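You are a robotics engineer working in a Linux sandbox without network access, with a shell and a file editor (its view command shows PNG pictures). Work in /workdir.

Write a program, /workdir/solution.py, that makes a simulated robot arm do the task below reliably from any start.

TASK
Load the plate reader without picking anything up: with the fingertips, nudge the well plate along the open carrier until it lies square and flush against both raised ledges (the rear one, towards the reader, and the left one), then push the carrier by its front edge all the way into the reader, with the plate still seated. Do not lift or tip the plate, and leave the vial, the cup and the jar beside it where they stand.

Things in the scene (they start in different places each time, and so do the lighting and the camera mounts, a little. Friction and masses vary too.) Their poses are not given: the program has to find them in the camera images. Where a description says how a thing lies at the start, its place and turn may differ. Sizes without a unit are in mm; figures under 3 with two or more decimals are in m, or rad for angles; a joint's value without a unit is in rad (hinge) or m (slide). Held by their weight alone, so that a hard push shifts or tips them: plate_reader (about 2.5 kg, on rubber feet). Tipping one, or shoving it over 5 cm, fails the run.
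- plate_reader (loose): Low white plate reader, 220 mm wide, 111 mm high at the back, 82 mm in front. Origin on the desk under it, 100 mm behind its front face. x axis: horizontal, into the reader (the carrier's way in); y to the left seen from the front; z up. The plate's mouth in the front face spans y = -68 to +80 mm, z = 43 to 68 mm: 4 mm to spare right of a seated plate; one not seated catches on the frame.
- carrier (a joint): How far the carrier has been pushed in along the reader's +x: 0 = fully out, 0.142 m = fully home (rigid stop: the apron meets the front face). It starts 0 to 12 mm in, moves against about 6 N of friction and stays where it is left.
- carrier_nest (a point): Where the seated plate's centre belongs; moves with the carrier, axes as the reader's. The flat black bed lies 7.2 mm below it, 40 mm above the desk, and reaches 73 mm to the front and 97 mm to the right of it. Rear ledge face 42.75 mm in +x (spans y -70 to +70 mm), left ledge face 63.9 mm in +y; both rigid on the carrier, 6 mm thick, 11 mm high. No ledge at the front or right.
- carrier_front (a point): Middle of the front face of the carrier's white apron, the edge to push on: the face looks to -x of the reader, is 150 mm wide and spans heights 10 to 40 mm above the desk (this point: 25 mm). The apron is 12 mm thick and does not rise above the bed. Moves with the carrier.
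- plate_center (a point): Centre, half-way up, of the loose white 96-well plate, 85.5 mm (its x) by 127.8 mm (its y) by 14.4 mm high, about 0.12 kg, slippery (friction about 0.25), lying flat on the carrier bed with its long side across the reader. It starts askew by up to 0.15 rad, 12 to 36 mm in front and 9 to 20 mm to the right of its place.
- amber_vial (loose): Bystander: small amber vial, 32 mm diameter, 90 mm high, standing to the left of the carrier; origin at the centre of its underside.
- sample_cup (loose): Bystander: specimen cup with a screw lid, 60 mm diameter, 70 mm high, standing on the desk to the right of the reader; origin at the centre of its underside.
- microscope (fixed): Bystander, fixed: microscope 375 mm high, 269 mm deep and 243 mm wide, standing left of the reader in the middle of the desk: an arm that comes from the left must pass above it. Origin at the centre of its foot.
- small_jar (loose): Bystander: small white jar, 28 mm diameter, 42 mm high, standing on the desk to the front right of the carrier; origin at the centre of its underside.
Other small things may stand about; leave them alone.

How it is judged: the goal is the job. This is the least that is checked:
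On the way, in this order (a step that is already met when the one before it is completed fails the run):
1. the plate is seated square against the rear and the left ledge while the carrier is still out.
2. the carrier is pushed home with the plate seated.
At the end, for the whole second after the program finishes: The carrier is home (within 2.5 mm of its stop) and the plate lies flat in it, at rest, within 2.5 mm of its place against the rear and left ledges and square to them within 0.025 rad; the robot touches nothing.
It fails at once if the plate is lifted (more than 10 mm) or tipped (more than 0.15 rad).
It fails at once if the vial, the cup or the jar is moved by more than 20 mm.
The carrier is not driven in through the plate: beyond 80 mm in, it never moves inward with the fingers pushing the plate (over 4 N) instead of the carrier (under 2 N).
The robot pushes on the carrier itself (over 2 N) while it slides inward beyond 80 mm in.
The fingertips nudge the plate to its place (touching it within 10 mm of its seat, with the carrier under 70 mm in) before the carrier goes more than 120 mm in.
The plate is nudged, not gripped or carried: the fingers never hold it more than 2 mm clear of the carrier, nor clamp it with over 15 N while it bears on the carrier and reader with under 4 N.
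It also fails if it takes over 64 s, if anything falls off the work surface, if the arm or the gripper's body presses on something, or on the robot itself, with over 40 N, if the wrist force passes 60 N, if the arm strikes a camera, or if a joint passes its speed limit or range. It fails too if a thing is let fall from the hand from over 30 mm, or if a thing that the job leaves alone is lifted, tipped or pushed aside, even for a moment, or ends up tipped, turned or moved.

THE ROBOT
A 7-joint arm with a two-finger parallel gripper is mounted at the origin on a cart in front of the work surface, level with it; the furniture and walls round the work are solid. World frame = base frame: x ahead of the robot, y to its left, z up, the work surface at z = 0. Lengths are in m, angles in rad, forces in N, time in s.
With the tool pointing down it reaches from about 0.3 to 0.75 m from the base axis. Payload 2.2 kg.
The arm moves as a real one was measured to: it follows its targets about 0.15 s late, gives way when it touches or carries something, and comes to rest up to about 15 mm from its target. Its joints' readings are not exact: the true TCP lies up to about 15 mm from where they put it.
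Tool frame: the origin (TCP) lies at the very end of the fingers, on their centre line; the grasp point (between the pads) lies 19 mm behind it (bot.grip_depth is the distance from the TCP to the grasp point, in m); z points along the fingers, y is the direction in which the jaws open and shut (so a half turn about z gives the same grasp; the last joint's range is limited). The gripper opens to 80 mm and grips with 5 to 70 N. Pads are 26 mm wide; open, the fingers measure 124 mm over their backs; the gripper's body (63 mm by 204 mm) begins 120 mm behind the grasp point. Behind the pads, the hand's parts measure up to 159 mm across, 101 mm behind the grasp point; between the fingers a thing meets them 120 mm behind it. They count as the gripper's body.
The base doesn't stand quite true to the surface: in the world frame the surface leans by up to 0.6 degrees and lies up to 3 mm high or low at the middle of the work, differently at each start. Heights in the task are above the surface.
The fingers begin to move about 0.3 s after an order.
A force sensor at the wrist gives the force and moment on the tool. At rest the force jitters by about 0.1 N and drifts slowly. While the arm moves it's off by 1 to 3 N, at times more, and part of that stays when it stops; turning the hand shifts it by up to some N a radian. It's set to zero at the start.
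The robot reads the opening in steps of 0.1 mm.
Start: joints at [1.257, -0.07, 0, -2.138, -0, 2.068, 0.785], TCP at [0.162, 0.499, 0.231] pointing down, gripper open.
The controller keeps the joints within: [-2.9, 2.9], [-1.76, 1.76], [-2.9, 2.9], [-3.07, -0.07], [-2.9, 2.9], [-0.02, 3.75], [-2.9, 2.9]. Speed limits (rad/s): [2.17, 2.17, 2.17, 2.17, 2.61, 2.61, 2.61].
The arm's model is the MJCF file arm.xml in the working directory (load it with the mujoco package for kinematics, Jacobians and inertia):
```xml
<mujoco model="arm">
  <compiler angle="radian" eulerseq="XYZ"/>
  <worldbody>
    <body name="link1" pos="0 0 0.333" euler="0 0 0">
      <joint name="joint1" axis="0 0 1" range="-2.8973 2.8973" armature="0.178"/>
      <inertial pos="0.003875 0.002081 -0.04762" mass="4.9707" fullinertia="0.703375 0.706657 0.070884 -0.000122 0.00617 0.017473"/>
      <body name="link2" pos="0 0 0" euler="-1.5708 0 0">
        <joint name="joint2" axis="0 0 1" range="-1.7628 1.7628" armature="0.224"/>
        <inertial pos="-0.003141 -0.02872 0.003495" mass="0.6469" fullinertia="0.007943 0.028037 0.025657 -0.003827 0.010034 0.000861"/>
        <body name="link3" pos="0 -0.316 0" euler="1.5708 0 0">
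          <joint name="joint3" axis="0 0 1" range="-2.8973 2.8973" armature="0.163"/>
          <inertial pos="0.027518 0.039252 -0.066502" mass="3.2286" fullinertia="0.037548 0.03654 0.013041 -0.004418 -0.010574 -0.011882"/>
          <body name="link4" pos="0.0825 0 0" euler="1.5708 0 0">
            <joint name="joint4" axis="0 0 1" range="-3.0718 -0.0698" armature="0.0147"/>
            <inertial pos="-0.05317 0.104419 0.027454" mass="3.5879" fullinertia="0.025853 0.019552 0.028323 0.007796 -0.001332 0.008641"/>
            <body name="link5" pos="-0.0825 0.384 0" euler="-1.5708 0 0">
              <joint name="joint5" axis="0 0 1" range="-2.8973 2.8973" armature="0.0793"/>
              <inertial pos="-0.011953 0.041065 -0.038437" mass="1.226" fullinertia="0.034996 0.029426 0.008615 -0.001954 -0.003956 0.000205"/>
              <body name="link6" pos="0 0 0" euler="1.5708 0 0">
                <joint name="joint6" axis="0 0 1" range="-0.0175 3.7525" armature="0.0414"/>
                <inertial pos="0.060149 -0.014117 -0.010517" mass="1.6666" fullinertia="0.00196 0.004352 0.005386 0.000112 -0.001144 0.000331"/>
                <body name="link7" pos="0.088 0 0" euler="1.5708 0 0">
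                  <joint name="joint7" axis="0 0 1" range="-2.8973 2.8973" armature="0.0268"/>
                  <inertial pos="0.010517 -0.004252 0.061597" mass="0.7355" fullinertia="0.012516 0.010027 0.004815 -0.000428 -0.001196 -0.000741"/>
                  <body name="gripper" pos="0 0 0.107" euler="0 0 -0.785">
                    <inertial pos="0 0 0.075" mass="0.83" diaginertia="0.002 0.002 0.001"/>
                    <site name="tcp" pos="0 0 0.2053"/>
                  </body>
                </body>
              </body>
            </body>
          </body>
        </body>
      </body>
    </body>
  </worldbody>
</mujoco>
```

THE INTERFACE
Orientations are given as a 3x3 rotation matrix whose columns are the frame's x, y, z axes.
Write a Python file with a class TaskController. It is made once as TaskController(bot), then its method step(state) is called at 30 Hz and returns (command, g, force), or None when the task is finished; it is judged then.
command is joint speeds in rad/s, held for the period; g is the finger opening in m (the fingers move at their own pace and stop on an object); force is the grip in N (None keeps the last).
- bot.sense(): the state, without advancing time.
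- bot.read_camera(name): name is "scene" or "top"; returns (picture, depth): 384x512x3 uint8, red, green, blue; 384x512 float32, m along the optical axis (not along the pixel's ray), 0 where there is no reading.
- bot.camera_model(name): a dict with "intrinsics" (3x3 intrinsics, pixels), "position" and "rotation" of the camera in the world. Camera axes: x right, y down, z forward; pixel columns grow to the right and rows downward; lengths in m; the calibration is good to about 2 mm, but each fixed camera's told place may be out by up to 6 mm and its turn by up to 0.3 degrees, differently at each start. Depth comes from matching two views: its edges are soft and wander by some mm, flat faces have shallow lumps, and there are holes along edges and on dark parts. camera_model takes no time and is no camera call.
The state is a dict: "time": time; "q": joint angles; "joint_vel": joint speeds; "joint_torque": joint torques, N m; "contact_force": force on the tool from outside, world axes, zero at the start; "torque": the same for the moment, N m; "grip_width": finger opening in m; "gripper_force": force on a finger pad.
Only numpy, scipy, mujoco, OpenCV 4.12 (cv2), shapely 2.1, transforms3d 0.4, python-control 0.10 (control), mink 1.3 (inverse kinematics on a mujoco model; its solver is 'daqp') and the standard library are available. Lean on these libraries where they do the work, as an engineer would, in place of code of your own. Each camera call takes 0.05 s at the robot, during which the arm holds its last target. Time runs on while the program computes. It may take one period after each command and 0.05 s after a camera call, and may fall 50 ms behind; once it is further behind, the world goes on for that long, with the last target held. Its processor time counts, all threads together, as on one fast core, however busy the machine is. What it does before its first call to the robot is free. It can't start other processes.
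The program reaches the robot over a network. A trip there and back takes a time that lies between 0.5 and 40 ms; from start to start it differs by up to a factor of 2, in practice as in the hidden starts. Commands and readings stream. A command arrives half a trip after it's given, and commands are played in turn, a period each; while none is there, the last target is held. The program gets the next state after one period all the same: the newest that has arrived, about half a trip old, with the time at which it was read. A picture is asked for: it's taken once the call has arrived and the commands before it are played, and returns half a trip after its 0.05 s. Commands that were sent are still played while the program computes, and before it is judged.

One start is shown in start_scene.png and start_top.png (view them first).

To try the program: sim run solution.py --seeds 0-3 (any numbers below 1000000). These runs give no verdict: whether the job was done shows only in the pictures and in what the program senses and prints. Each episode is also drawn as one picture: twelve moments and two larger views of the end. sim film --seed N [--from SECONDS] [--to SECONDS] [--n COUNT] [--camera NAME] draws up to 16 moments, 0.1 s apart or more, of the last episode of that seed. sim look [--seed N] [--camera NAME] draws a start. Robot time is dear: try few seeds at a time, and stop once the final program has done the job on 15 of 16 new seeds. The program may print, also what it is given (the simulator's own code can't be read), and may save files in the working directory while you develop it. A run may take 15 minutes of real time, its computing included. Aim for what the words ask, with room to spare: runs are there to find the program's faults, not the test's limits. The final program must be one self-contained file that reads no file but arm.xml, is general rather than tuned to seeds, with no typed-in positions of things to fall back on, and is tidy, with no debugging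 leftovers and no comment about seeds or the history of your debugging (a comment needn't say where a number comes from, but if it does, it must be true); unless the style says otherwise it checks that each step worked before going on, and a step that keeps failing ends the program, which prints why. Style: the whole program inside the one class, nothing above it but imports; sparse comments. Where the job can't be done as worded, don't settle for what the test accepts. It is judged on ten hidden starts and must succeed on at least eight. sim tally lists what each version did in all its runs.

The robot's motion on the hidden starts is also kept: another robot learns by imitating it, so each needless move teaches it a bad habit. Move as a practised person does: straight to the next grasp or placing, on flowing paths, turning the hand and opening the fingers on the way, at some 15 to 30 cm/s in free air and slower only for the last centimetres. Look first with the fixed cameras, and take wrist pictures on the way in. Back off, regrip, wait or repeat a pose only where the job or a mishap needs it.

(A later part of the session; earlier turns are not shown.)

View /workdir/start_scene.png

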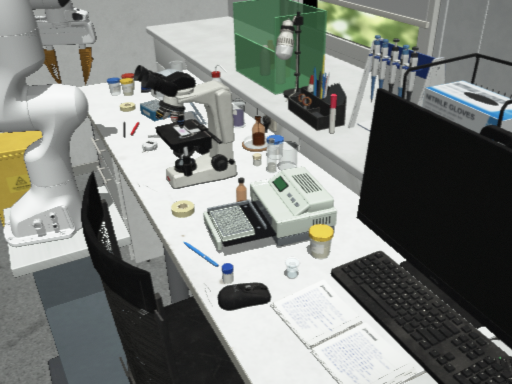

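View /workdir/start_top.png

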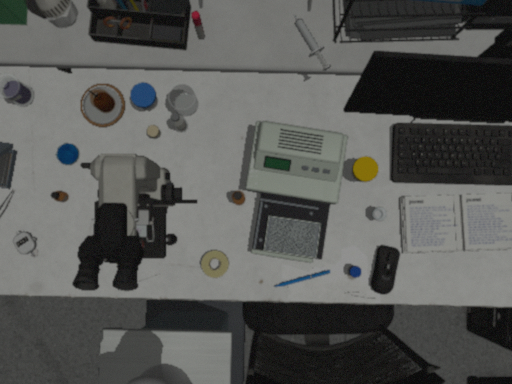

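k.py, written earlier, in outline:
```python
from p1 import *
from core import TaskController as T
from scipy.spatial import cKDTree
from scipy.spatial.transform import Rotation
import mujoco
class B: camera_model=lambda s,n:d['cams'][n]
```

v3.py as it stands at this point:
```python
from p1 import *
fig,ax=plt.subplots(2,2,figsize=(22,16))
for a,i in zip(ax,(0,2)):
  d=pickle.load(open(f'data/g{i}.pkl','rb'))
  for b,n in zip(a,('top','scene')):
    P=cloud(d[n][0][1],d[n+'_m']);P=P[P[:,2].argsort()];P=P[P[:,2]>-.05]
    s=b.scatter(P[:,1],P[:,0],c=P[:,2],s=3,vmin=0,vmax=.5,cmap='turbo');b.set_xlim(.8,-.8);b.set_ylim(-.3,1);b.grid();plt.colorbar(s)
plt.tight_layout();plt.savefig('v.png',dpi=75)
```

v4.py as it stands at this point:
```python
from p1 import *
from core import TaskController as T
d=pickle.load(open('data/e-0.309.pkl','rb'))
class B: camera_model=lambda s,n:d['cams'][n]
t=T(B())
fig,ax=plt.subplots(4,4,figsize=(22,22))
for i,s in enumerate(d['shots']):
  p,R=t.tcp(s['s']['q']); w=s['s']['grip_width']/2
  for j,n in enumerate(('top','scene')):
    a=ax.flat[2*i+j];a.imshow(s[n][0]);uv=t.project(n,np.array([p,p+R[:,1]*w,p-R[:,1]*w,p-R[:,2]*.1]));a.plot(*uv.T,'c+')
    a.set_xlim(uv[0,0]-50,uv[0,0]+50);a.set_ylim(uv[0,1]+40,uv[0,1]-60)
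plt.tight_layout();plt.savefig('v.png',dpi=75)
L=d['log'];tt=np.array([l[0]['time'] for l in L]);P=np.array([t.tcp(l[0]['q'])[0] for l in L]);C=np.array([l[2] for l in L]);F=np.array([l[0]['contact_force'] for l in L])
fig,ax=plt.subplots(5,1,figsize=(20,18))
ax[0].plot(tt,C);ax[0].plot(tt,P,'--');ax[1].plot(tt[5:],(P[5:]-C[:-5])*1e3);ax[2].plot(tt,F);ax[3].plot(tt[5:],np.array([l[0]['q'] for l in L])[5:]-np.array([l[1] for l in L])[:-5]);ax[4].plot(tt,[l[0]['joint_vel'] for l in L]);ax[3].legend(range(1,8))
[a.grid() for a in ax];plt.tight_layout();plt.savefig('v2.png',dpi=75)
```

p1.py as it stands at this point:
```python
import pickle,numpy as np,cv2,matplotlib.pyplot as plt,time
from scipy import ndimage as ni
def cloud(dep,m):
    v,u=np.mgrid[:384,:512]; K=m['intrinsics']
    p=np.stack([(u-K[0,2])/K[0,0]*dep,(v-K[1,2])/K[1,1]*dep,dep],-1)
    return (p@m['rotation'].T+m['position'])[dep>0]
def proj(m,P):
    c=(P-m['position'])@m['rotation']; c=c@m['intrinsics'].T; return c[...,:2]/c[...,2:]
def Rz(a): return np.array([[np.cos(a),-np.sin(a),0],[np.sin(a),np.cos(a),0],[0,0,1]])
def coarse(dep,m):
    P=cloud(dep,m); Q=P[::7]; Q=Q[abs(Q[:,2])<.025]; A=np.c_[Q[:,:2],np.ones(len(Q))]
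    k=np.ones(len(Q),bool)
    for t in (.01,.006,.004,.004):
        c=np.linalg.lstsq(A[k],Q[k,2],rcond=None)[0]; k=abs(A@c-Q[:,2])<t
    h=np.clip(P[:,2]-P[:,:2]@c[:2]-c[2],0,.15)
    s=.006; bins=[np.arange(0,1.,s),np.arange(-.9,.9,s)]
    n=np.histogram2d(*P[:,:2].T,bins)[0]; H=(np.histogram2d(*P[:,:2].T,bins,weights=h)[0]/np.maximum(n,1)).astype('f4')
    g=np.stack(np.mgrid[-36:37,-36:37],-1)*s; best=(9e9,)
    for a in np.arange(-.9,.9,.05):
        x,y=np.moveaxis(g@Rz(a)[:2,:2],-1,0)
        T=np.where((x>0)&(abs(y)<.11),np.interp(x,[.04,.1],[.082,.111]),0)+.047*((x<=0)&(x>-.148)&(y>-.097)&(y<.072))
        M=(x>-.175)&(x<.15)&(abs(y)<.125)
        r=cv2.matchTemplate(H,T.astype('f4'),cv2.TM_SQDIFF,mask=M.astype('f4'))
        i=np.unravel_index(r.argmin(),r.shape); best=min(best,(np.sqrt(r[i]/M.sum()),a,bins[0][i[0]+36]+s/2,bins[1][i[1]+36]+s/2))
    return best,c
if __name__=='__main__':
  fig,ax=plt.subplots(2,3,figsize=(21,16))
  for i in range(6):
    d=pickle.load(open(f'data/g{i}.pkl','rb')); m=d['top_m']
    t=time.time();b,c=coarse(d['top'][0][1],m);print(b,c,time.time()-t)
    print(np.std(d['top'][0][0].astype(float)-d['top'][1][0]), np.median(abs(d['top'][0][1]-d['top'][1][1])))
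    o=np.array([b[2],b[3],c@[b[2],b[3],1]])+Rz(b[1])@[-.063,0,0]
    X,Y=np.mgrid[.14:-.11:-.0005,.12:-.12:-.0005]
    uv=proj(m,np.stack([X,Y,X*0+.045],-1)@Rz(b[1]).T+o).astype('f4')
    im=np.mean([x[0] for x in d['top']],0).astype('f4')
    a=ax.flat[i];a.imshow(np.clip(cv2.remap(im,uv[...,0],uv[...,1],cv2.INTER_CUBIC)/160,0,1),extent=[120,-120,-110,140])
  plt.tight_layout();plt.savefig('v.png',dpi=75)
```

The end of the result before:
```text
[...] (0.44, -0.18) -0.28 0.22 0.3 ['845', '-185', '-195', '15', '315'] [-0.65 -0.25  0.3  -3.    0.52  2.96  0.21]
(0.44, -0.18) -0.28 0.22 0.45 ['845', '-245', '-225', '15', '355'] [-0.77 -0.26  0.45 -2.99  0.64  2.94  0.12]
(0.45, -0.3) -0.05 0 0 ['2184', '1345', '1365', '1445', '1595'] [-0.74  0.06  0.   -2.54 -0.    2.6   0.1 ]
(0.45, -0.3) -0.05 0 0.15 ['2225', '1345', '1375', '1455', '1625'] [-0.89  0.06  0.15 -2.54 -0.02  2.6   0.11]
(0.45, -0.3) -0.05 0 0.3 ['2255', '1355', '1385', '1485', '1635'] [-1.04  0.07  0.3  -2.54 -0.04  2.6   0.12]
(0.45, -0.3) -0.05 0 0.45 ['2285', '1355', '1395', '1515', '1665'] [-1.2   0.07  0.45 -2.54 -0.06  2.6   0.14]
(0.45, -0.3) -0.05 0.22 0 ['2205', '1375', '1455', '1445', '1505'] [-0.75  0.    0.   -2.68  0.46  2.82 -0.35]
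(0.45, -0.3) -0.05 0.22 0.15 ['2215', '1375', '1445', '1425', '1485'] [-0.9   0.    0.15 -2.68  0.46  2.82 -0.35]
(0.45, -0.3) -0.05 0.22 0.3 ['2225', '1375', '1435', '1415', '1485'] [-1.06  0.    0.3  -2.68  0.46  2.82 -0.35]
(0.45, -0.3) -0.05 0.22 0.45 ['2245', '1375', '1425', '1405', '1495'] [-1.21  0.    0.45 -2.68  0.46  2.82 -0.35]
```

```bash
cd /workdir; cat > k2.py <<'E'
from k import *
t.log=[];t.state=None
np.set_printoptions(precision=2,suppress=True)
cam=np.array([.38,-.22,1.38])
def vis(P):
    D=t.probe.data;u=cam-P;u/=np.linalg.norm(u)
    return min(np.linalg.norm(np.cross(D.body(b).xpos+D.body(b).xmat.reshape(3,3)@p-P,u))-r for b,p,r in S)
t.posture.set_target(np.zeros(7))
for nest,a in (((.49,-.18),-.05),((.49,-.18),-.28),((.44,-.18),-.28),((.45,-.3),-.05),((.51,-.31),-.28)):
  for psi in (.6,.75):
    for tilt in (.2,.28):
        t.config.update(np.array([-.4,0,0,-2.3,0,2.3,.785]));F=Rz(a);R=F@Rz(psi)@Rotation.from_euler('y',-tilt).as_matrix()@np.diag([1,-1,-1.]);out=[]
        for k,p in enumerate(((-.07,-.06,.085),(-.03,-.04,.045),(-.115,-.035,.028),(-.03,-.035,.028),(.045,-.035,.028))):
            P=np.r_[nest,0]+F@p
            for _ in range(30):t.command(P,R)
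            c=clear(t.config.q);out.append(round(c[0]*1e3))
            if k==0:v=[round(1e3*vis(P+R@[.013,s*.04,0])) for s in(-1,1)]
            if k==2:q=t.config.q;v+=[round(1e3*vis(np.r_[nest,.04]+F@[-.073,y,0])) for y in(-.09,0,.06)]
        print(nest,a,psi,tilt,out,'vis',v,q)
E
python k2.py | tail -20
```

```text
(0.49, -0.18) -0.05 0.6 0.2 [106, 85, 71, 80, 102] vis [6, 20, 4, 37, 18] [-0.55  0.01 -0.   -2.7   0.5   2.76 -0.77]
(0.49, -0.18) -0.05 0.6 0.28 [122, 101, 92, 97, 115] vis [-4, 36, 17, 23, 14] [-0.57  0.01 -0.   -2.71  0.71  2.75 -0.99]
(0.49, -0.18) -0.05 0.75 0.2 [115, 95, 78, 89, 108] vis [-5, 21, -5, 29, 12] [-0.56  0.02  0.   -2.68  0.48  2.72 -0.91]
(0.49, -0.18) -0.05 0.75 0.28 [134, 113, 102, 108, 125] vis [-18, 36, 8, 15, 12] [-0.59  0.02  0.   -2.67  0.66  2.69 -1.1 ]
(0.49, -0.18) -0.28 0.6 0.2 [75, 59, 29, 55, 96] vis [22, 22, 3, 54, 54] [-0.46 -0.05 -0.   -2.8   0.52  2.86 -0.49]
(0.49, -0.18) -0.28 0.6 0.28 [84, 70, 47, 68, 106] vis [26, 33, 16, 52, 41] [-0.45 -0.05  0.   -2.8   0.82  2.88 -0.77]
(0.49, -0.18) -0.28 0.75 0.2 [85, 70, 40, 65, 107] vis [19, 22, -6, 53, 46] [-0.48 -0.04  0.   -2.77  0.52  2.81 -0.65]
(0.49, -0.18) -0.28 0.75 0.28 [99, 84, 59, 81, 119] vis [10, 34, 6, 43, 36] [-0.49 -0.04 -0.   -2.78  0.78  2.81 -0.9 ]
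(0.44, -0.18) -0.28 0.6 0.2 [72, 58, 30, 52, 81] vis [28, 27, 8, 65, 53] [-0.52 -0.15 -0.   -2.92  0.56  2.86 -0.59]
(0.44, -0.18) -0.28 0.6 0.28 [84, 71, 49, 67, 93] vis [27, 37, 21, 50, 41] [-0.52 -0.15 -0.   -2.92  0.86  2.87 -0.87]
(0.44, -0.18) -0.28 0.75 0.2 [81, 66, 38, 61, 92] vis [20, 26, -2, 59, 46] [-0.54 -0.14  0.   -2.9   0.55  2.81 -0.74]
(0.44, -0.18) -0.28 0.75 0.28 [97, 83, 60, 79, 106] vis [11, 37, 11, 42, 37] [-0.56 -0.14 -0.   -2.9   0.8   2.81 -0.99]
(0.45, -0.3) -0.05 0.6 0.2 [220, 197, 194, 191, 186] vis [-30, 29, 18, 5, 5] [-0.84  0.12 -0.   -2.53  0.42  2.65 -0.98]
(0.45, -0.3) -0.05 0.6 0.28 [237, 213, 216, 208, 190] vis [-30, 20, 30, 5, 20] [-0.87  0.13 -0.   -2.52  0.58  2.62 -1.15]
(0.45, -0.3) -0.05 0.75 0.2 [226, 203, 201, 197, 184] vis [-41, 19, 10, 0, 5] [-0.85  0.14  0.   -2.5   0.4   2.6  -1.11]
(0.45, -0.3) -0.05 0.75 0.28 [244, 221, 222, 216, 188] vis [-36, 10, 21, 1, 23] [-0.88  0.15  0.   -2.48  0.53  2.56 -1.25]
(0.51, -0.31) -0.28 0.6 0.2 [201, 189, 162, 183, 164] vis [-10, 21, 11, 31, 23] [-0.71  0.16  0.   -2.49  0.43  2.72 -0.64]
(0.51, -0.31) -0.28 0.6 0.28 [212, 200, 179, 195, 168] vis [-12, 41, 23, 22, 24] [-0.73  0.16 -0.   -2.5   0.64  2.73 -0.84]
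(0.51, -0.31) -0.28 0.75 0.2 [208, 197, 171, 191, 162] vis [-22, 26, 5, 23, 19] [-0.73  0.17 -0.   -2.46  0.42  2.67 -0.79]
(0.51, -0.31) -0.28 0.75 0.28 [222, 207, 189, 200, 167] vis [-26, 28, 16, 15, 24] [-0.75  0.17 -0.   -2.47  0.6   2.67 -0.97]
```

```bash
cd /workdir; cat > solution.py <<'E'
from collections import deque

import cv2
import mink
import mujoco
import numpy as np
from scipy import interpolate, ndimage
from scipy.spatial.transform import Rotation, Slerp


class TaskController:
    """Nudges the plate into its corner with two open fingertips, then pushes the carrier home.

    Positions are in the work frame: the reader's axes, with the origin on the desk
    under the nest as first seen. Planar poses are (x, y, yaw).
    """

    DT = 1 / 30
    LAG = 6  # periods from a command to its reading
    BED, LEDGE_TOP, PLATE_TOP = 0.040, 0.051, 0.0544
    PLATE = np.array([0.04275, 0.0639])  # half sizes
    BED_FRONT, BED_RIGHT, APRON = -0.073, -0.097, -0.085
    STROKE, MOST_IN = 0.142, 0.012
    OPEN, PAD = 0.080, 0.026
    # Turned, the fingers straddle the plate's corner. Leaning back, they show to the top
    # camera and the wrist keeps away from the microscope.
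    HAND_YAW, HAND_LEAN = 0.65, 0.25
    HOVER_Z, NUDGE_Z, PUSH_Z = 0.080, 0.0455, 0.027
    TRIES = 3

    class Failure(Exception):
        pass

    def __init__(self, bot):
        self.bot = bot
        self.model = mujoco.MjModel.from_xml_path("arm.xml")
        self.target = mink.Configuration(self.model)
        self.actual = mink.Configuration(self.model)
        self.reach = mink.FrameTask("tcp", "site", 1.0, 0.4)
        self.posture = mink.PostureTask(self.model, [0, 0, 0.03, 0, 0, 0, 0])
        self.posture.set_target(np.zeros(7))
        self.limits = [mink.ConfigurationLimit(self.model)]
        self.hand = Rotation.from_euler("ZYX", [self.HAND_YAW, -self.HAND_LEAN, np.pi])
        self.cameras = {name: bot.camera_model(name) for name in ("top", "scene")}
        self.origin, self.axes = np.zeros(3), Rotation.identity()
        self.tip_error = np.zeros(3)  # fingertips as seen minus as the joints put them
        self.trim, self.trim_turn = np.zeros(3), np.zeros(3)
        self.forces, self.force_zero = deque(maxlen=3), np.zeros(3)
        self.grip, self.speed = self.OPEN, 0.0
        self.script = self.run()

    def step(self, state):
        self.state = state
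        self.forces.append(state["contact_force"])
        try:
            return next(self.script), self.grip, 10.0
        except self.Failure as why:
            print("Stopped:", why)
        except StopIteration:
            print("The plate is seated and the carrier is home.")
        return None

    # ---- The job ----

    def run(self):
        self.target.update(self.state["q"])
        cloud, plate = self.survey()
        self.goal, self.turn = self.tool_pose()
        self.sent = deque([(self.goal, self.turn)] * self.LAG, maxlen=self.LAG)
        hover = np.r_[self.straddle(plate, 0.008), self.HOVER_Z]
        yield from self.move(self.route(cloud, hover), 0.30, turn=self.hand)
        yield from self.find_fingers()

        for attempt in range(self.TRIES):
            if attempt:
                self.grip = self.OPEN
                hover = np.r_[self.straddle(plate, 0.008), self.HOVER_Z]
                yield from self.move([np.r_[self.goal[:2], self.HOVER_Z], hover], 0.08)
                yield from self.await_fingers()
            yield from self.nudge(plate, nest)if attempt else self.nudge(plate, np.zeros(3))
            yield from self.back_off()
            nest, plate = self.find_plate(self.grey("top"), np.zeros(3), [0.02, 0, 0])
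            miss = plate - nest
            print(f"Plate off its seat by {miss[0] * 1e3:.1f}, {miss[1] * 1e3:.1f} mm, {miss[2]:.3f} rad.")
            if np.hypot(*miss[:2]) < 0.0018 and abs(miss[2]) < 0.018:
                break
        else:
            raise self.Failure("the plate would not seat")
        yield from self.push_home(nest[0])

    def route(self, cloud, end):
        """Waypoints of an arc round the base that clears whatever stands on the way."""
        start, stop = self.to_world(self.goal), self.to_world(end)
        (r0, a0), (r1, a1) = [(np.hypot(*p[:2]), np.arctan2(p[1], p[0])) for p in (start, stop)]
        r, a = np.hypot(*cloud[:, :2].T), np.arctan2(cloud[:, 1], cloud[:, 0])
        tall = (r > 0.24) & (r < 0.62) & (a > a1) & (a < a0 - 0.4) & (cloud[:, 2] > 0.2)
        if tall.sum() < 100:
            raise self.Failure("cannot see the microscope that the arm has to pass")
        top = np.percentile(cloud[tall, 2], 99.5) + 0.06
        right, left = np.percentile(a[tall], [1, 99])
        arc = [(left + 0.25, top - 0.02), ((left + right) / 2, top),
               (right - 0.2, top - 0.06), (a1, 0.17)]
        points = []
        for angle, z in arc:
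            radius = np.interp(angle, [a1, a0], [r1, r0])
            points.append(self.to_work([radius * np.cos(angle), radius * np.sin(angle), z]))
        return points + [end]

    def fingertips(self, opening):
        """Leading corners of the left and right pad, from the TCP."""
        return self.hand.apply([[self.PAD / 2, side * opening / 2, 0] for side in (-1, 1)])

    def straddle(self, plate, gap):
        """TCP x, y that puts one fingertip `gap` off the plate's front, the other off its right."""
        normals = Rotation.from_euler("z", plate[2]).as_matrix()[:2, :2].T
        along = np.sum(normals * self.fingertips(self.OPEN)[:, :2], axis=1)
        return plate[:2] - normals.T @ (self.PLATE + gap + along)

    def nudge(self, plate, nest):
        start = np.r_[self.straddle(plate, 0.008), self.NUDGE_Z]
        seat = np.r_[self.straddle(nest, 0.0), self.NUDGE_Z]
        landed = yield from self.move([start], 0.06, accel=0.2, stop=lambda: self.load()[2] < -3)
        if landed:
            print("The fingers came down on something.")
            if self.tool_pose()[0][2] > self.NUDGE_Z + 0.003:
                return
        yield from self.debug_touch()
        # The rear ledge first: squeezed against both at once, a skew plate could wedge.
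        squared = np.r_[seat[0] - 0.003, max(start[1], seat[1] - 0.011), seat[2]]
        yield from self.move([squared], 0.04, end_speed=0.012, accel=0.1,
                             stop=lambda: np.abs(self.load()).max() > 3)
        wanted, firm, on_rear = np.array([2.5, 4.0]), 0, False
        for _ in range(int(6 / self.DT)):
            load, tip = self.load(), self.tool_pose()[0]
            on_rear |= load[0] > 1.5
            velocity = np.clip(0.0025 * (wanted - load[:2]), -0.01, 0.012)
            velocity[1] *= on_rear
            rise = 0.003 * max(-load[2] - 1.5, 0)
            yield self.command(self.goal + np.r_[velocity, rise] * self.DT, trim=(0, 0, 1))
            firm = firm + 1 if np.all(load[:2] > 0.7 * wanted) else 0
            if firm >= 6 or np.any(tip[:2] > seat[:2] + 0.008):
                break
        self.speed = 0.0

    def back_off(self):
        """Draws back to ahead of the apron, shutting the fingers once they clear the plate."""
        here = self.tool_pose()[0]
        self.trim += self.goal - here
        self.goal = here
        self.sent.extend([(here, self.turn)] * self.LAG)
        heading = np.array([np.cos(self.HAND_YAW), np.sin(self.HAND_YAW), 0])
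        end = np.array([min(here[0] - 0.04, self.APRON - 0.026), here[1] - 0.010, here[2] + 0.004])
        for speeds in self.move([here + [-0.016, -0.009, 0.003], end], 0.15):
            if (here - self.goal) @ heading > 0.035:
                self.grip = 0.0
            yield speeds

    def push_home(self, carrier_in):
        reach = self.fingertips(0.0)[0, 0] + 0.002
        y = self.goal[1]
        contact = carrier_in + self.APRON - reach
        earliest = self.STROKE - self.MOST_IN + self.APRON - reach - 0.004
        latest = self.STROKE + self.APRON - reach + 0.008
        self.grip = 0.0
        yield from self.await_fingers(0.025)
        blocked = yield from self.move(
            [[self.goal[0], y, self.PUSH_Z + 0.008], [contact - 0.006, y, self.PUSH_Z]],
            0.06, end_speed=0.02, stop=lambda: self.load()[2] < -4)
        if blocked:
            raise self.Failure("the fingers met something in front of the apron")
        # A gentle first touch, so that the plate does not slip off the rear ledge.
        yield from self.move([[contact + 0.006, y, self.PUSH_Z]], 0.02, end_speed=0.02, trim=(0, 1, 1))
        drags = []
        while True:
            x, load = self.tool_pose()[0][0], self.load()[0]
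            if contact + 0.01 < x < earliest:
                drags.append(load)
            drag = np.median(drags) if len(drags) > 5 else 9.0
            if load > drag + (4 if x > earliest else 7) or x > latest:
                break
            wanted = np.clip(0.012 + 1.8 * (earliest - x - 0.002), 0.012, 0.10)
            self.speed = min(wanted, self.speed + 0.2 * self.DT)
            yield self.command(self.goal + [self.speed * self.DT, 0, 0], trim=(0, 1, 1))
        self.speed = 0.0
        yield from self.move([self.goal + [-0.025, 0, 0.004], self.goal + [-0.045, 0, 0.04]], 0.15)
        yield from self.hold(0.2)
        print(f"Carrier pushed {(x - contact + carrier_in) * 1e3:.0f} mm against {drag:.1f} N.")
        if not earliest <= x <= latest or drag < 2:
            raise self.Failure("the carrier did not stop where its home is")

    def debug_touch(self):
        yield from ()

    # ---- Motion ----

    def to_world(self, points):
        return self.axes.apply(points) + self.origin

    def to_work(self, points):
        return self.axes.inv().apply(points - self.origin)

    def tool_pose(self):
        self.actual.update(self.state["q"])
        pose = self.actual.get_transform_frame_to_world("tcp", "site")
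        turn = Rotation.from_matrix(pose.rotation().as_matrix())
        return self.to_work(pose.translation()) + self.tip_error, self.axes.inv() * turn

    def load(self):
        """Force of the fingers on what they touch."""
        return self.axes.inv().apply(self.force_zero - np.mean(self.forces, axis=0))

    def command(self, goal, turn=None, trim=(1, 1, 1)):
        """Joint speeds towards a pose; an integrator on the `trim` axes takes out the arm's sag."""
        self.goal, self.turn = goal, self.turn if turn is None else turn
        (tip, tip_turn), (due, due_turn) = self.tool_pose(), self.sent[0]
        self.sent.append((self.goal, self.turn))
        self.trim = np.clip(self.trim + 2.5 * self.DT * (due - tip) * trim, -0.02, 0.02)
        twist = (due_turn * tip_turn.inv()).as_rotvec()
        self.trim_turn = np.clip(self.trim_turn + 1.0 * self.DT * twist, -0.06, 0.06)
        rotation = self.axes * Rotation.from_rotvec(self.trim_turn) * self.turn
        self.reach.set_target(mink.SE3.from_rotation_and_translation(
            mink.SO3.from_matrix(rotation.as_matrix()),
            self.to_world(goal + self.trim - self.tip_error)))
        before = self.target.q
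        velocity = mink.solve_ik(self.target, [self.reach, self.posture], self.DT, "daqp",
                                 1e-5, limits=self.limits)
        velocity /= max(1.0, np.abs(velocity).max() / 1.5)
        self.target.update(before + velocity * self.DT)
        return velocity

    def move(self, points, speed, end_speed=0.0, accel=0.5, turn=None, trim=(1, 1, 1), stop=None):
        """Follows a spline through the points. Returns True if `stop` cut it short."""
        points = np.vstack([self.goal, points])
        knots = np.r_[0, np.cumsum(np.linalg.norm(np.diff(points, axis=0), axis=1) + 1e-9)]
        path = interpolate.CubicSpline(knots, points, bc_type="natural")
        turns = Slerp([0, 1], Rotation.concatenate([self.turn, self.turn if turn is None else turn]))
        done, length = 0.0, knots[-1]
        while done < length:
            if stop and stop():
                self.speed = 0.0
                return True
            braking = np.sqrt(end_speed ** 2 + 1.4 * accel * (length - done))
            self.speed = min(speed, self.speed + accel * self.DT, braking)
            done = min(length, done + self.speed * self.DT / np.linalg.norm(path(done, 1)))
            share = min(1.0, done / length / 0.9)
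            yield self.command(path(done), turns(share ** 2 * (3 - 2 * share)), trim)
        self.speed = end_speed
        return False

    def hold(self, seconds):
        for _ in range(round(seconds / self.DT)):
            yield self.command(self.goal)

    def await_fingers(self, within=0.003):
        for _ in range(int(3 / self.DT)):
            if abs(self.state["grip_width"] - self.grip) < within:
                return
            yield self.command(self.goal)
        raise self.Failure("the fingers do not follow their order")

    # ---- Vision ----

    def survey(self):
        """Sets the work frame. Returns the top camera's point cloud and the plate's pose."""
        picture, depth = self.bot.read_camera("top")
        top, scene = picture.mean(axis=2), self.grey("scene")
        cam = self.cameras["top"]
        v, u = np.nonzero(depth)
        rays = np.c_[u, v, np.ones(len(u))] @ np.linalg.inv(cam["intrinsics"]).T
        cloud = (rays * depth[v, u, None]) @ cam["rotation"].T + cam["position"]
        self.shift_frame(self.find_reader(cloud))
        self.shift_frame(self.fit_edges(top, self.carrier_edges(), np.zeros(3), [0.016, 0.012, 0.08]))
        plate = self.fit_edges(top, self.plate_edges("top"), [-0.024, -0.014, 0], [0.02, 0.012, 0.18])

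        # The two cameras disagree by some pixels on where the carrier is.
        edges = np.concatenate([self.carrier_edges()[:2], self.place(self.plate_edges("scene"), plate)])
        self.scene_shift = self.fit_shift(scene, self.project("scene", edges), 7)
        return cloud, plate

    def shift_frame(self, pose):
        self.origin = self.to_world([pose[0], pose[1], 0])
        self.axes = self.axes * Rotation.from_euler("z", pose[2])

    def find_reader(self, cloud):
        """Rough pose of the nest, from matching the reader's shape to a height map."""
        desk = cloud[np.abs(cloud[:, 2]) < 0.025]
        height = np.clip(cloud[:, 2] - np.median(desk[:, 2]), 0, 0.15)
        cell, half = 0.008, 27
        bins = [np.arange(0, 1, cell), np.arange(-0.9, 0.9, cell)]
        count = np.histogram2d(*cloud[::2, :2].T, bins)[0]
        total = np.histogram2d(*cloud[::2, :2].T, bins, weights=height[::2])[0]
        heights = np.float32(total / np.maximum(count, 1))
        gx, gy = np.mgrid[-half:half + 1, -half:half + 1] * cell
        found = []
        for yaw in np.arange(-0.9, 0.9, 0.06):
            x, y = gx * np.cos(yaw) + gy * np.sin(yaw), gy * np.cos(yaw) - gx * np.sin(yaw)
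            body = np.interp(x, [0.04, 0.1], [0.082, 0.111]) * ((x > 0) & (np.abs(y) < 0.11))
            carrier = 0.047 * ((x <= 0) & (x > -0.148) & (y > self.BED_RIGHT) & (y < 0.072))
            mask = (x > -0.175) & (x < 0.15) & (np.abs(y) < 0.125)
            misfit = cv2.matchTemplate(heights, np.float32(body + carrier), cv2.TM_SQDIFF,
                                       mask=np.float32(mask))
            least, _, (j, i), _ = cv2.minMaxLoc(misfit)
            found.append((least / mask.sum(), bins[0][i + half], bins[1][j + half], yaw))
        misfit, x, y, yaw = min(found)
        if misfit > 0.022 ** 2:
            raise self.Failure("cannot find the reader")
        return x + cell / 2 - 0.064 * np.cos(yaw), y + cell / 2 - 0.064 * np.sin(yaw), yaw

    def find_plate(self, image, guess, span):
        nest = self.fit_edges(image, self.carrier_edges(), guess, [0.02, 0.003, 0.01])
        plate = self.fit_edges(image, self.plate_edges("top"), nest + [-0.016, -0.01, 0], [0.026, 0.016, 0.18])
        return nest, plate

    def find_fingers(self):
        """Measures where the fingertips really are, relative to the carrier, with both cameras."""
        for _ in range(self.TRIES):
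            yield from self.hold(0.25)
            self.force_zero = np.mean(self.forces, axis=0)
            pictures = {name: self.bot.read_camera(name)[0] for name in ("top", "scene")}
            self.state = self.bot.sense()
            error, misfit = self.fit_fingers(pictures)
            if misfit < 1.5 and np.linalg.norm(error) < 0.03:
                self.tip_error += error
                self.goal = self.goal + error
                self.sent.extend([(self.goal, self.turn)] * self.LAG)
                return
        raise self.Failure("the cameras disagree on where the fingers are")

    def fit_fingers(self, pictures):
        tip, turn = self.tool_pose()
        rows, shifts = [], []
        for name, picture in pictures.items():
            red, green, _ = np.float32(picture).transpose(2, 0, 1)
            orange = np.clip(red - 1.06 * green, 0, None)
            edges = [self.finger_outline(name, tip, turn, side) for side in (-1, 1)]
            shifts.append(self.fit_shift(orange, np.concatenate(edges), 12))
            if name == "scene":
                shifts[-1] = shifts[-1] - self.scene_shift
            rows.append((self.project(name, tip + 1e-3 * np.eye(3)) - self.project(name, tip)).T / 1e-3)
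        rows, shifts = np.vstack(rows), np.concatenate(shifts)
        error = np.linalg.lstsq(rows, shifts, rcond=None)[0]
        return error, np.linalg.norm(rows @ error - shifts)

    def finger_outline(self, name, tip, turn, side):
        """Pixel pairs just inside and outside the silhouette of a finger's wedge-shaped end."""
        inner = self.state["grip_width"] / 2
        corners = [[x, side * (inner + y), -up] for x in (-self.PAD / 2, self.PAD / 2)
                   for up in (0, 0.06) for y in (0, 0.003 + 0.33 * up)]
        pixels = self.project(name, tip + turn.apply(corners))
        hull = cv2.convexHull(np.float32(pixels), returnPoints=False).ravel()
        pairs = []
        for i, j in zip(hull, np.roll(hull, -1)):
            edge = pixels[j] - pixels[i]
            length = np.linalg.norm(edge)
            inward = np.array([-edge[1], edge[0]]) / length
            for u in np.arange(0.5, length) / length:
                if (1 - u) * corners[i][2] + u * corners[j][2] > -0.04:
                    pairs.append(pixels[i] + u * edge + np.outer([0.7, -0.7], inward))
        return np.array(pairs)

    def grey(self, name):
        return self.bot.read_camera(name)[0].mean(axis=2)

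    def project(self, name, points):
        cam = self.cameras[name]
        world = points @ self.axes.as_matrix().T + self.origin
        p = (world - cam["position"]) @ (cam["rotation"] @ cam["intrinsics"].T)
        return p[..., :2] / p[..., 2:]

    @staticmethod
    def edge(a, b, z):
        """Point pairs astride an edge that is bright to the left of a -> b and dark to its right."""
        left = np.array([a[1] - b[1], b[0] - a[0], 0])
        line = np.linspace([*a, z], [*b, z], 26)[1:-1]
        return line[:, None] + np.outer([0.0018, -0.0018], left / np.linalg.norm(left))

    def carrier_edges(self):
        ledge = self.PLATE[0] + 0.006
        return np.array([
            self.edge((self.BED_FRONT, self.BED_RIGHT), (self.BED_FRONT, 0.06), self.BED),
            self.edge((0.045, self.BED_RIGHT), (self.BED_FRONT, self.BED_RIGHT), self.BED),
            self.edge((ledge, -0.07), (ledge, 0.07), self.LEDGE_TOP)])

    def plate_edges(self, name):
        """The plate's silhouette: its foot on the sides that face the camera, else its top."""
        view = self.to_work(self.cameras[name]["position"])[:2]
        corners = self.PLATE * [[1, 1], [-1, 1], [-1, -1], [1, -1]]
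        return np.array([self.edge(a, b, self.BED if (a + b) @ (view - a) > 0 else self.PLATE_TOP)
                         for a, b in zip(corners, np.roll(corners, -1, axis=0))])

    @staticmethod
    def place(points, poses):
        """The points moved by one planar pose or by each of several."""
        x, y, yaw = (np.reshape(v, np.shape(v) + (1,) * (points.ndim - 1)) for v in np.transpose(poses))
        px, py, pz = np.moveaxis(points, -1, 0)
        c, s = np.cos(yaw), np.sin(yaw)
        return np.stack(np.broadcast_arrays(x + c * px - s * py, y + s * px + c * py, pz), axis=-1)

    @staticmethod
    def search(image, pixels_at, guess, span, steps):
        """Coarse-to-fine grid search for the most contrast across bright-dark pixel pairs."""
        image, best, span = np.float32(image), np.array(guess, float), np.array(span, float)
        for _ in range(5):
            grid = np.meshgrid(*[np.linspace(-s, s, steps) for s in span])
            trials = best + np.stack(grid, axis=-1).reshape(-1, len(span))
            pixels = np.float32(pixels_at(trials)).reshape(len(trials), -1, 2)
            seen = cv2.remap(image, pixels, None, cv2.INTER_LINEAR)
            contrast = np.maximum(seen[:, ::2] - seen[:, 1::2], 0).mean(axis=1)
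            best, span, steps = trials[contrast.argmax()], span * 2.4 / (steps - 1), 5
        return best

    def fit_edges(self, image, edges, guess, span):
        return self.search(image, lambda poses: self.project("top", self.place(edges, poses)),
                           guess, span, 11)

    def fit_shift(self, image, pixels, span):
        return self.search(image, lambda shifts: pixels.reshape(-1, 2) + shifts[:, None],
                           [0, 0], [span, span], 4 * span + 1)
E
cat > t1.py <<'E'
import pickle,numpy as np,matplotlib.pyplot as plt,time
from solution import TaskController as T
np.set_printoptions(precision=4,suppress=True)
fig,ax=plt.subplots(4,4,figsize=(22,20))
def show(a,im,px,r=50):
    a.imshow(im);p=px.reshape(-1,2,2).mean(1);a.plot(*p.T,'r.',ms=3);c=p.mean(0);a.set_xlim(c[0]-r,c[0]+r);a.set_ylim(c[1]+r,c[1]-r)
for i in range(6):
  d=pickle.load(open(f'data/g{i}.pkl','rb'))
  for k in range(3):
    class B:
        camera_model=lambda s,n:d[n+'_m']
        read_camera=lambda s,n:d[n][k]
    t=T(B());t0=time.process_time();_,p=t.survey();print(i,t.origin,t.axes.as_rotvec()[2].round(4),p,t.scene_shift,round(time.process_time()-t0,2))
  show(ax.flat[2*i],d['top'][k][0],t.project('top',np.concatenate([t.carrier_edges(),t.place(t.plate_edges('top'),p)])))
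  show(ax.flat[2*i+1],d['scene'][k][0],t.scene_shift+t.project('scene',np.concatenate([t.carrier_edges(),t.place(t.plate_edges('scene'),p)])),35)
d=pickle.load(open('data/e-0.309.pkl','rb'))
class B:
    camera_model=lambda s,n:d['cams'][n]
    read_camera=lambda s,n:d['shots'][0][n]
t=T(B());t.survey()
for k,s in enumerate(d['shots'][2:]):
    t.state=s['s'];t.tip_error*=0;e,m=t.fit_fingers({n:s[n][0] for n in('top','scene')});print(e,m)
    if k in(0,5):
        t.tip_error=e
        for j,n in enumerate(('top','scene')):show(ax[3,j+2*(k>0)],s[n][0],np.concatenate([t.finger_outline(n,*t.tool_pose(),q) for q in(-1,1)])+j*t.scene_shift,35)
plt.tight_layout();plt.savefig('v.png',dpi=80)
E
OMP_NUM_THREADS=1 python t1.py
```

View /workdir/v.png

```text
0 [ 0.4846 -0.2143  0.    ] -0.2537 [-0.0225 -0.0181  0.0329] [-3.072 -0.572] 0.16
0 [ 0.4848 -0.2144  0.    ] -0.2546 [-0.023  -0.0182  0.0282] [-3.108 -0.68 ] 0.16
0 [ 0.4848 -0.2144  0.    ] -0.256 [-0.023  -0.0181  0.0329] [-3.0432 -0.6152] 0.14
1 [ 0.4919 -0.1969  0.    ] -0.1136 [-0.0195 -0.0155  0.1667] [-1.3152  0.7568] 0.14
1 [ 0.4918 -0.1971  0.    ] -0.1145 [-0.0197 -0.0152  0.1682] [-1.2568  0.7432] 0.15
1 [ 0.4918 -0.1971  0.    ] -0.1145 [-0.0197 -0.0152  0.1667] [-1.2568  0.7432] 0.14
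2 [ 0.4587 -0.2888  0.    ] -0.2685 [-0.0227 -0.0116  0.0982] [-1.     -2.1848] 0.14
2 [ 0.4587 -0.2888  0.    ] -0.2721 [-0.0227 -0.0116  0.0982] [-1.     -2.1848] 0.16
2 [ 0.4587 -0.2888  0.    ] -0.2699 [-0.0227 -0.0116  0.0982] [-1.   -2.12] 0.14
3 [ 0.4775 -0.231   0.    ] 0.0002 [-0.0222 -0.0116  0.095 ] [2.88   0.3368] 0.14
3 [ 0.4775 -0.231   0.    ] 0.0002 [-0.0227 -0.0116  0.095 ] [3.    0.308] 0.14
3 [ 0.4775 -0.231   0.    ] -0.0004 [-0.0227 -0.0116  0.095 ] [3.    0.308] 0.13
4 [ 0.4678 -0.1827  0.    ] -0.2615 [-0.0265 -0.0116  0.2052] [-0.4568 -1.2568] 0.13
4 [ 0.4678 -0.1827  0.    ] -0.2615 [-0.027  -0.0116  0.2146] [-0.3152 -1.2648] 0.13
4 [ 0.4678 -0.1827  0.    ] -0.2615 [-0.027  -0.0116  0.2146] [-0.3152 -1.2648] 0.13
5 [ 0.4634 -0.2099  0.    ] -0.2016 [-0.02   -0.0166 -0.0391] [0.0432 0.5   ] 0.13
5 [ 0.4634 -0.21    0.    ] -0.2025 [-0.02   -0.0167 -0.036 ] [0.0648 0.4568] 0.13
5 [ 0.4634 -0.2102  0.    ] -0.2031 [-0.02   -0.0164 -0.036 ] [0.0432 0.5   ] 0.13
[-0.0049  0.0057 -0.0049] 0.26593010565887915
[-0.0032  0.0059 -0.005 ] 0.7228268982413355
[-0.0038  0.0053 -0.0049] 0.43058725042541096
[-0.0094  0.0077  0.0245] 3.0580080059867125
[-0.003   0.0068 -0.0071] 0.12136958116621242
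[-0.0001  0.0093 -0.0031] 0.15935928936610796
```

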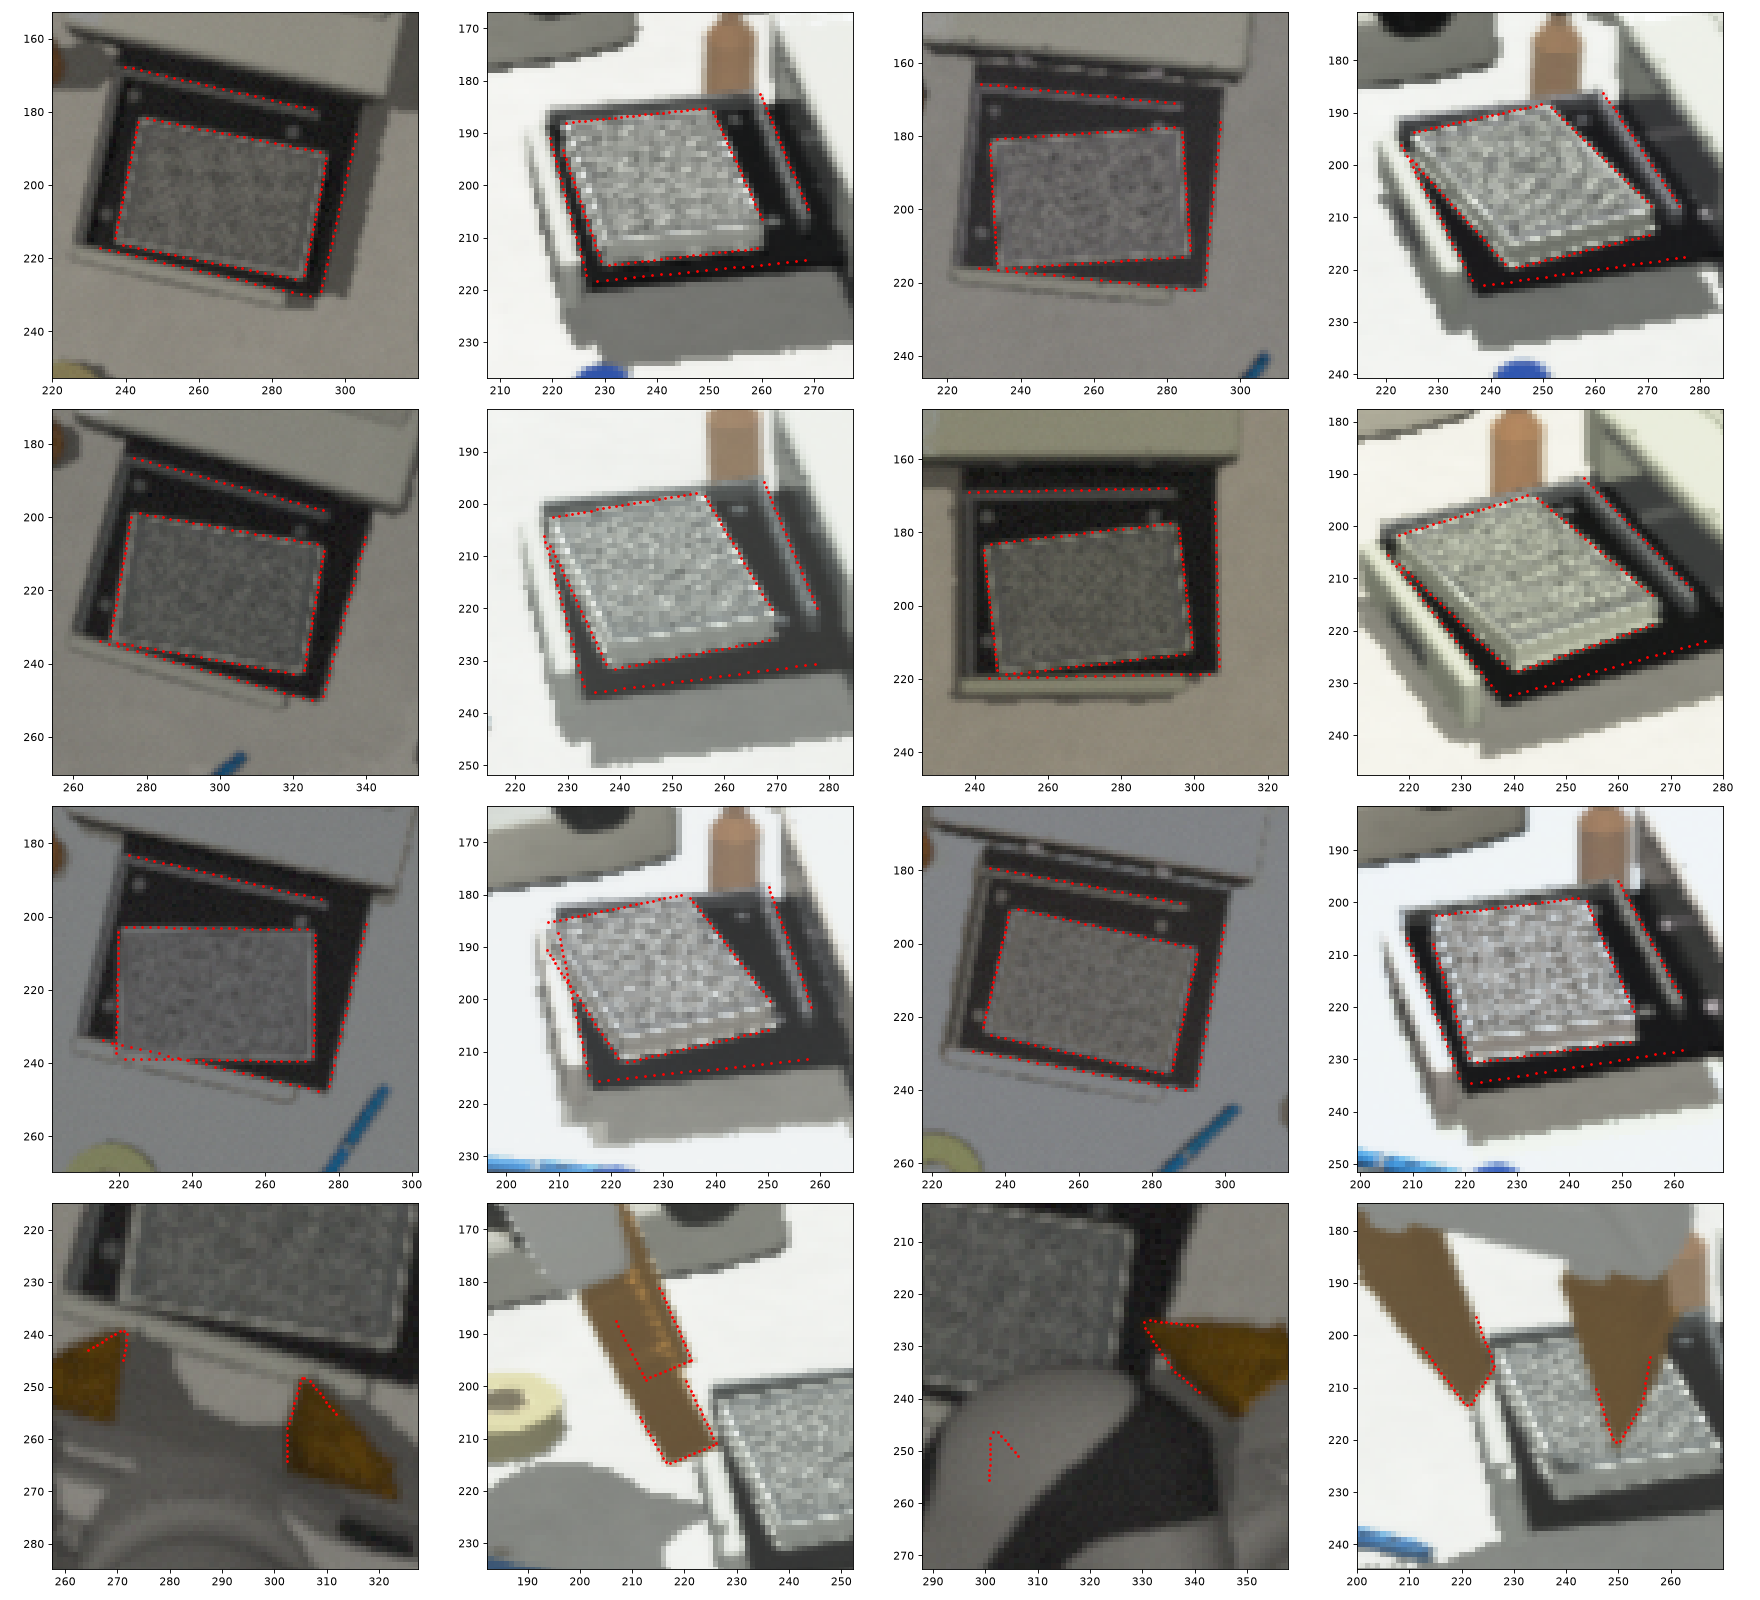

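```bash
cd /workdir; python - <<'E'
s=open('solution.py').read()
s=s.replace("[0.02, 0.012, 0.18])","[0.02, 0.012, 0.25])").replace("[0.026, 0.016, 0.18]","[0.026, 0.016, 0.25]")
s=s.replace("for _ in range(5):\n            grid","for _ in range(8):\n            grid").replace("cv2.INTER_LINEAR","cv2.INTER_CUBIC")
s=s.replace("self.carrier_edges()[:2]","self.carrier_edges()[::2]")
open('solution.py','w').write(s)
E
cat > wrap.txt <<'E'

import pickle as _pk
_Base=TaskController
class _Bot:
    def __init__(s,b): s.b=b; s.shots=[]
    def __getattr__(s,n): return getattr(s.b,n)
    def read_camera(s,n):
        r=s.b.read_camera(n); s.shots.append((n,r[0])); return r
class TaskController(_Base):
    def __init__(s,bot):
        super().__init__(_Bot(bot)); s.log=[]
    def debug_touch(s):
        if not TOUCH: return
        yield from s.hold(.4); g=s.goal.copy(); z0=s.load()[2]
        while s.load()[2]-z0>-1.5 and s.goal[2]>.03:
            yield s.command(s.goal-[0,0,.004*s.DT])
        print('touch z',s.tool_pose()[0][2]*1e3,'expected 43.2')
        yield from s.move([g],.02); yield from s.hold(.4)
    def step(s,st):
        r=super().step(st)
        s.log.append((st,s.goal.copy(),s.tool_pose()[0],s.load(),s.trim.copy(),s.target.q,(s.tool_pose()[1]*s.turn.inv()).as_rotvec()))
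        if r is None:
            s.bot.read_camera('top'); s.bot.read_camera('scene')
            n=f'{s.origin[0]*1e3:.0f}_{-s.origin[1]*1e3:.0f}'
            print(n,'yaw',s.axes.as_rotvec()[2].round(3),'tip_error',(s.tip_error*1e3).round(1))
            _pk.dump(dict(log=s.log,shots=s.bot.shots,cams=s.cameras,origin=s.origin,yaw=s.axes.as_rotvec()[2],err=s.tip_error,shift=s.scene_shift),open(f'data/r{n}.pkl','wb'))
        return r
E
cat > pl.py <<'E'
import pickle,sys,glob,os,numpy as np,matplotlib.pyplot as plt
fs=sorted(glob.glob('data/r*.pkl'),key=os.path.getmtime)[-int(sys.argv[1]):]
fig,ax=plt.subplots(4,len(fs),figsize=(max(11*len(fs),18),17),squeeze=False)
for a,f in zip(ax.T,fs):
    L=pickle.load(open(f,'rb'))['log'];t=np.array([l[0]['time'] for l in L]);G,P,F,T=[np.array([l[k] for l in L]) for k in(1,2,3,4)]
    a[0].set_title(f);a[0].plot(t,P*1e3);a[0].plot(t,G*1e3,':');a[0].plot(t,[l[0]['grip_width']*1e3 for l in L],'k');a[0].set_ylim(-125,100)
    a[1].plot(t,P[:,2]*1e3);a[1].plot(t,G[:,2]*1e3,':');a[1].set_ylim(20,60);a[2].plot(t,F);a[3].plot(t,T*1e3);a[3].plot(t,np.array([l[6] for l in L])*100,':')
    for b in a:b.grid();b.set_xlim(4,t[-1])
plt.tight_layout();plt.savefig('v.png',dpi=75)
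E
(cat solution.py; echo TOUCH=True; cat wrap.txt) > dev.py; sim run dev.py --seeds 0-1; python pl.py 2
```

View /workdir/v.png

```text
seed 0: ran (22.78 s, 0.14 s of it while the program computed)
  peaks (forces smoothed over 0.04 s; joint_speed as a share of its limit): {'wrist_N': 14.6, 'joint_speed': 0.29}
  printed:
    touch z 42.81642938117304 expected 43.2
    Plate off its seat by -0.6, 1.1 mm, -0.003 rad.
    Carrier pushed 135 mm against 7.7 N.
    The plate is seated and the carrier is home.
    459_289 yaw -0.272 tip_error [-0.9  9.6 -4.1]
seed 1: ran (34.76 s, 0.13 s of it while the program computed)
  peaks (forces smoothed over 0.04 s; joint_speed as a share of its limit): {'wrist_N': 13.01, 'joint_speed': 0.3}
  printed:
    touch z 43.11972436516694 expected 43.2
    Plate off its seat by -0.1, -1.6 mm, -0.019 rad.
    touch z 44.526829062893505 expected 43.2
    Plate off its seat by -0.1, -1.5 mm, -0.015 rad.
    Carrier pushed 142 mm against 7.2 N.
    The plate is seated and the carrier is home.
    478_231 yaw 0.0 tip_error [-5.9 15.2 -3.3]
seed 0 drawn, picture: /workdir/pics/film_9_0.png
seed 1 drawn, picture: /workdir/pics/film_9_1.png
2 run
```

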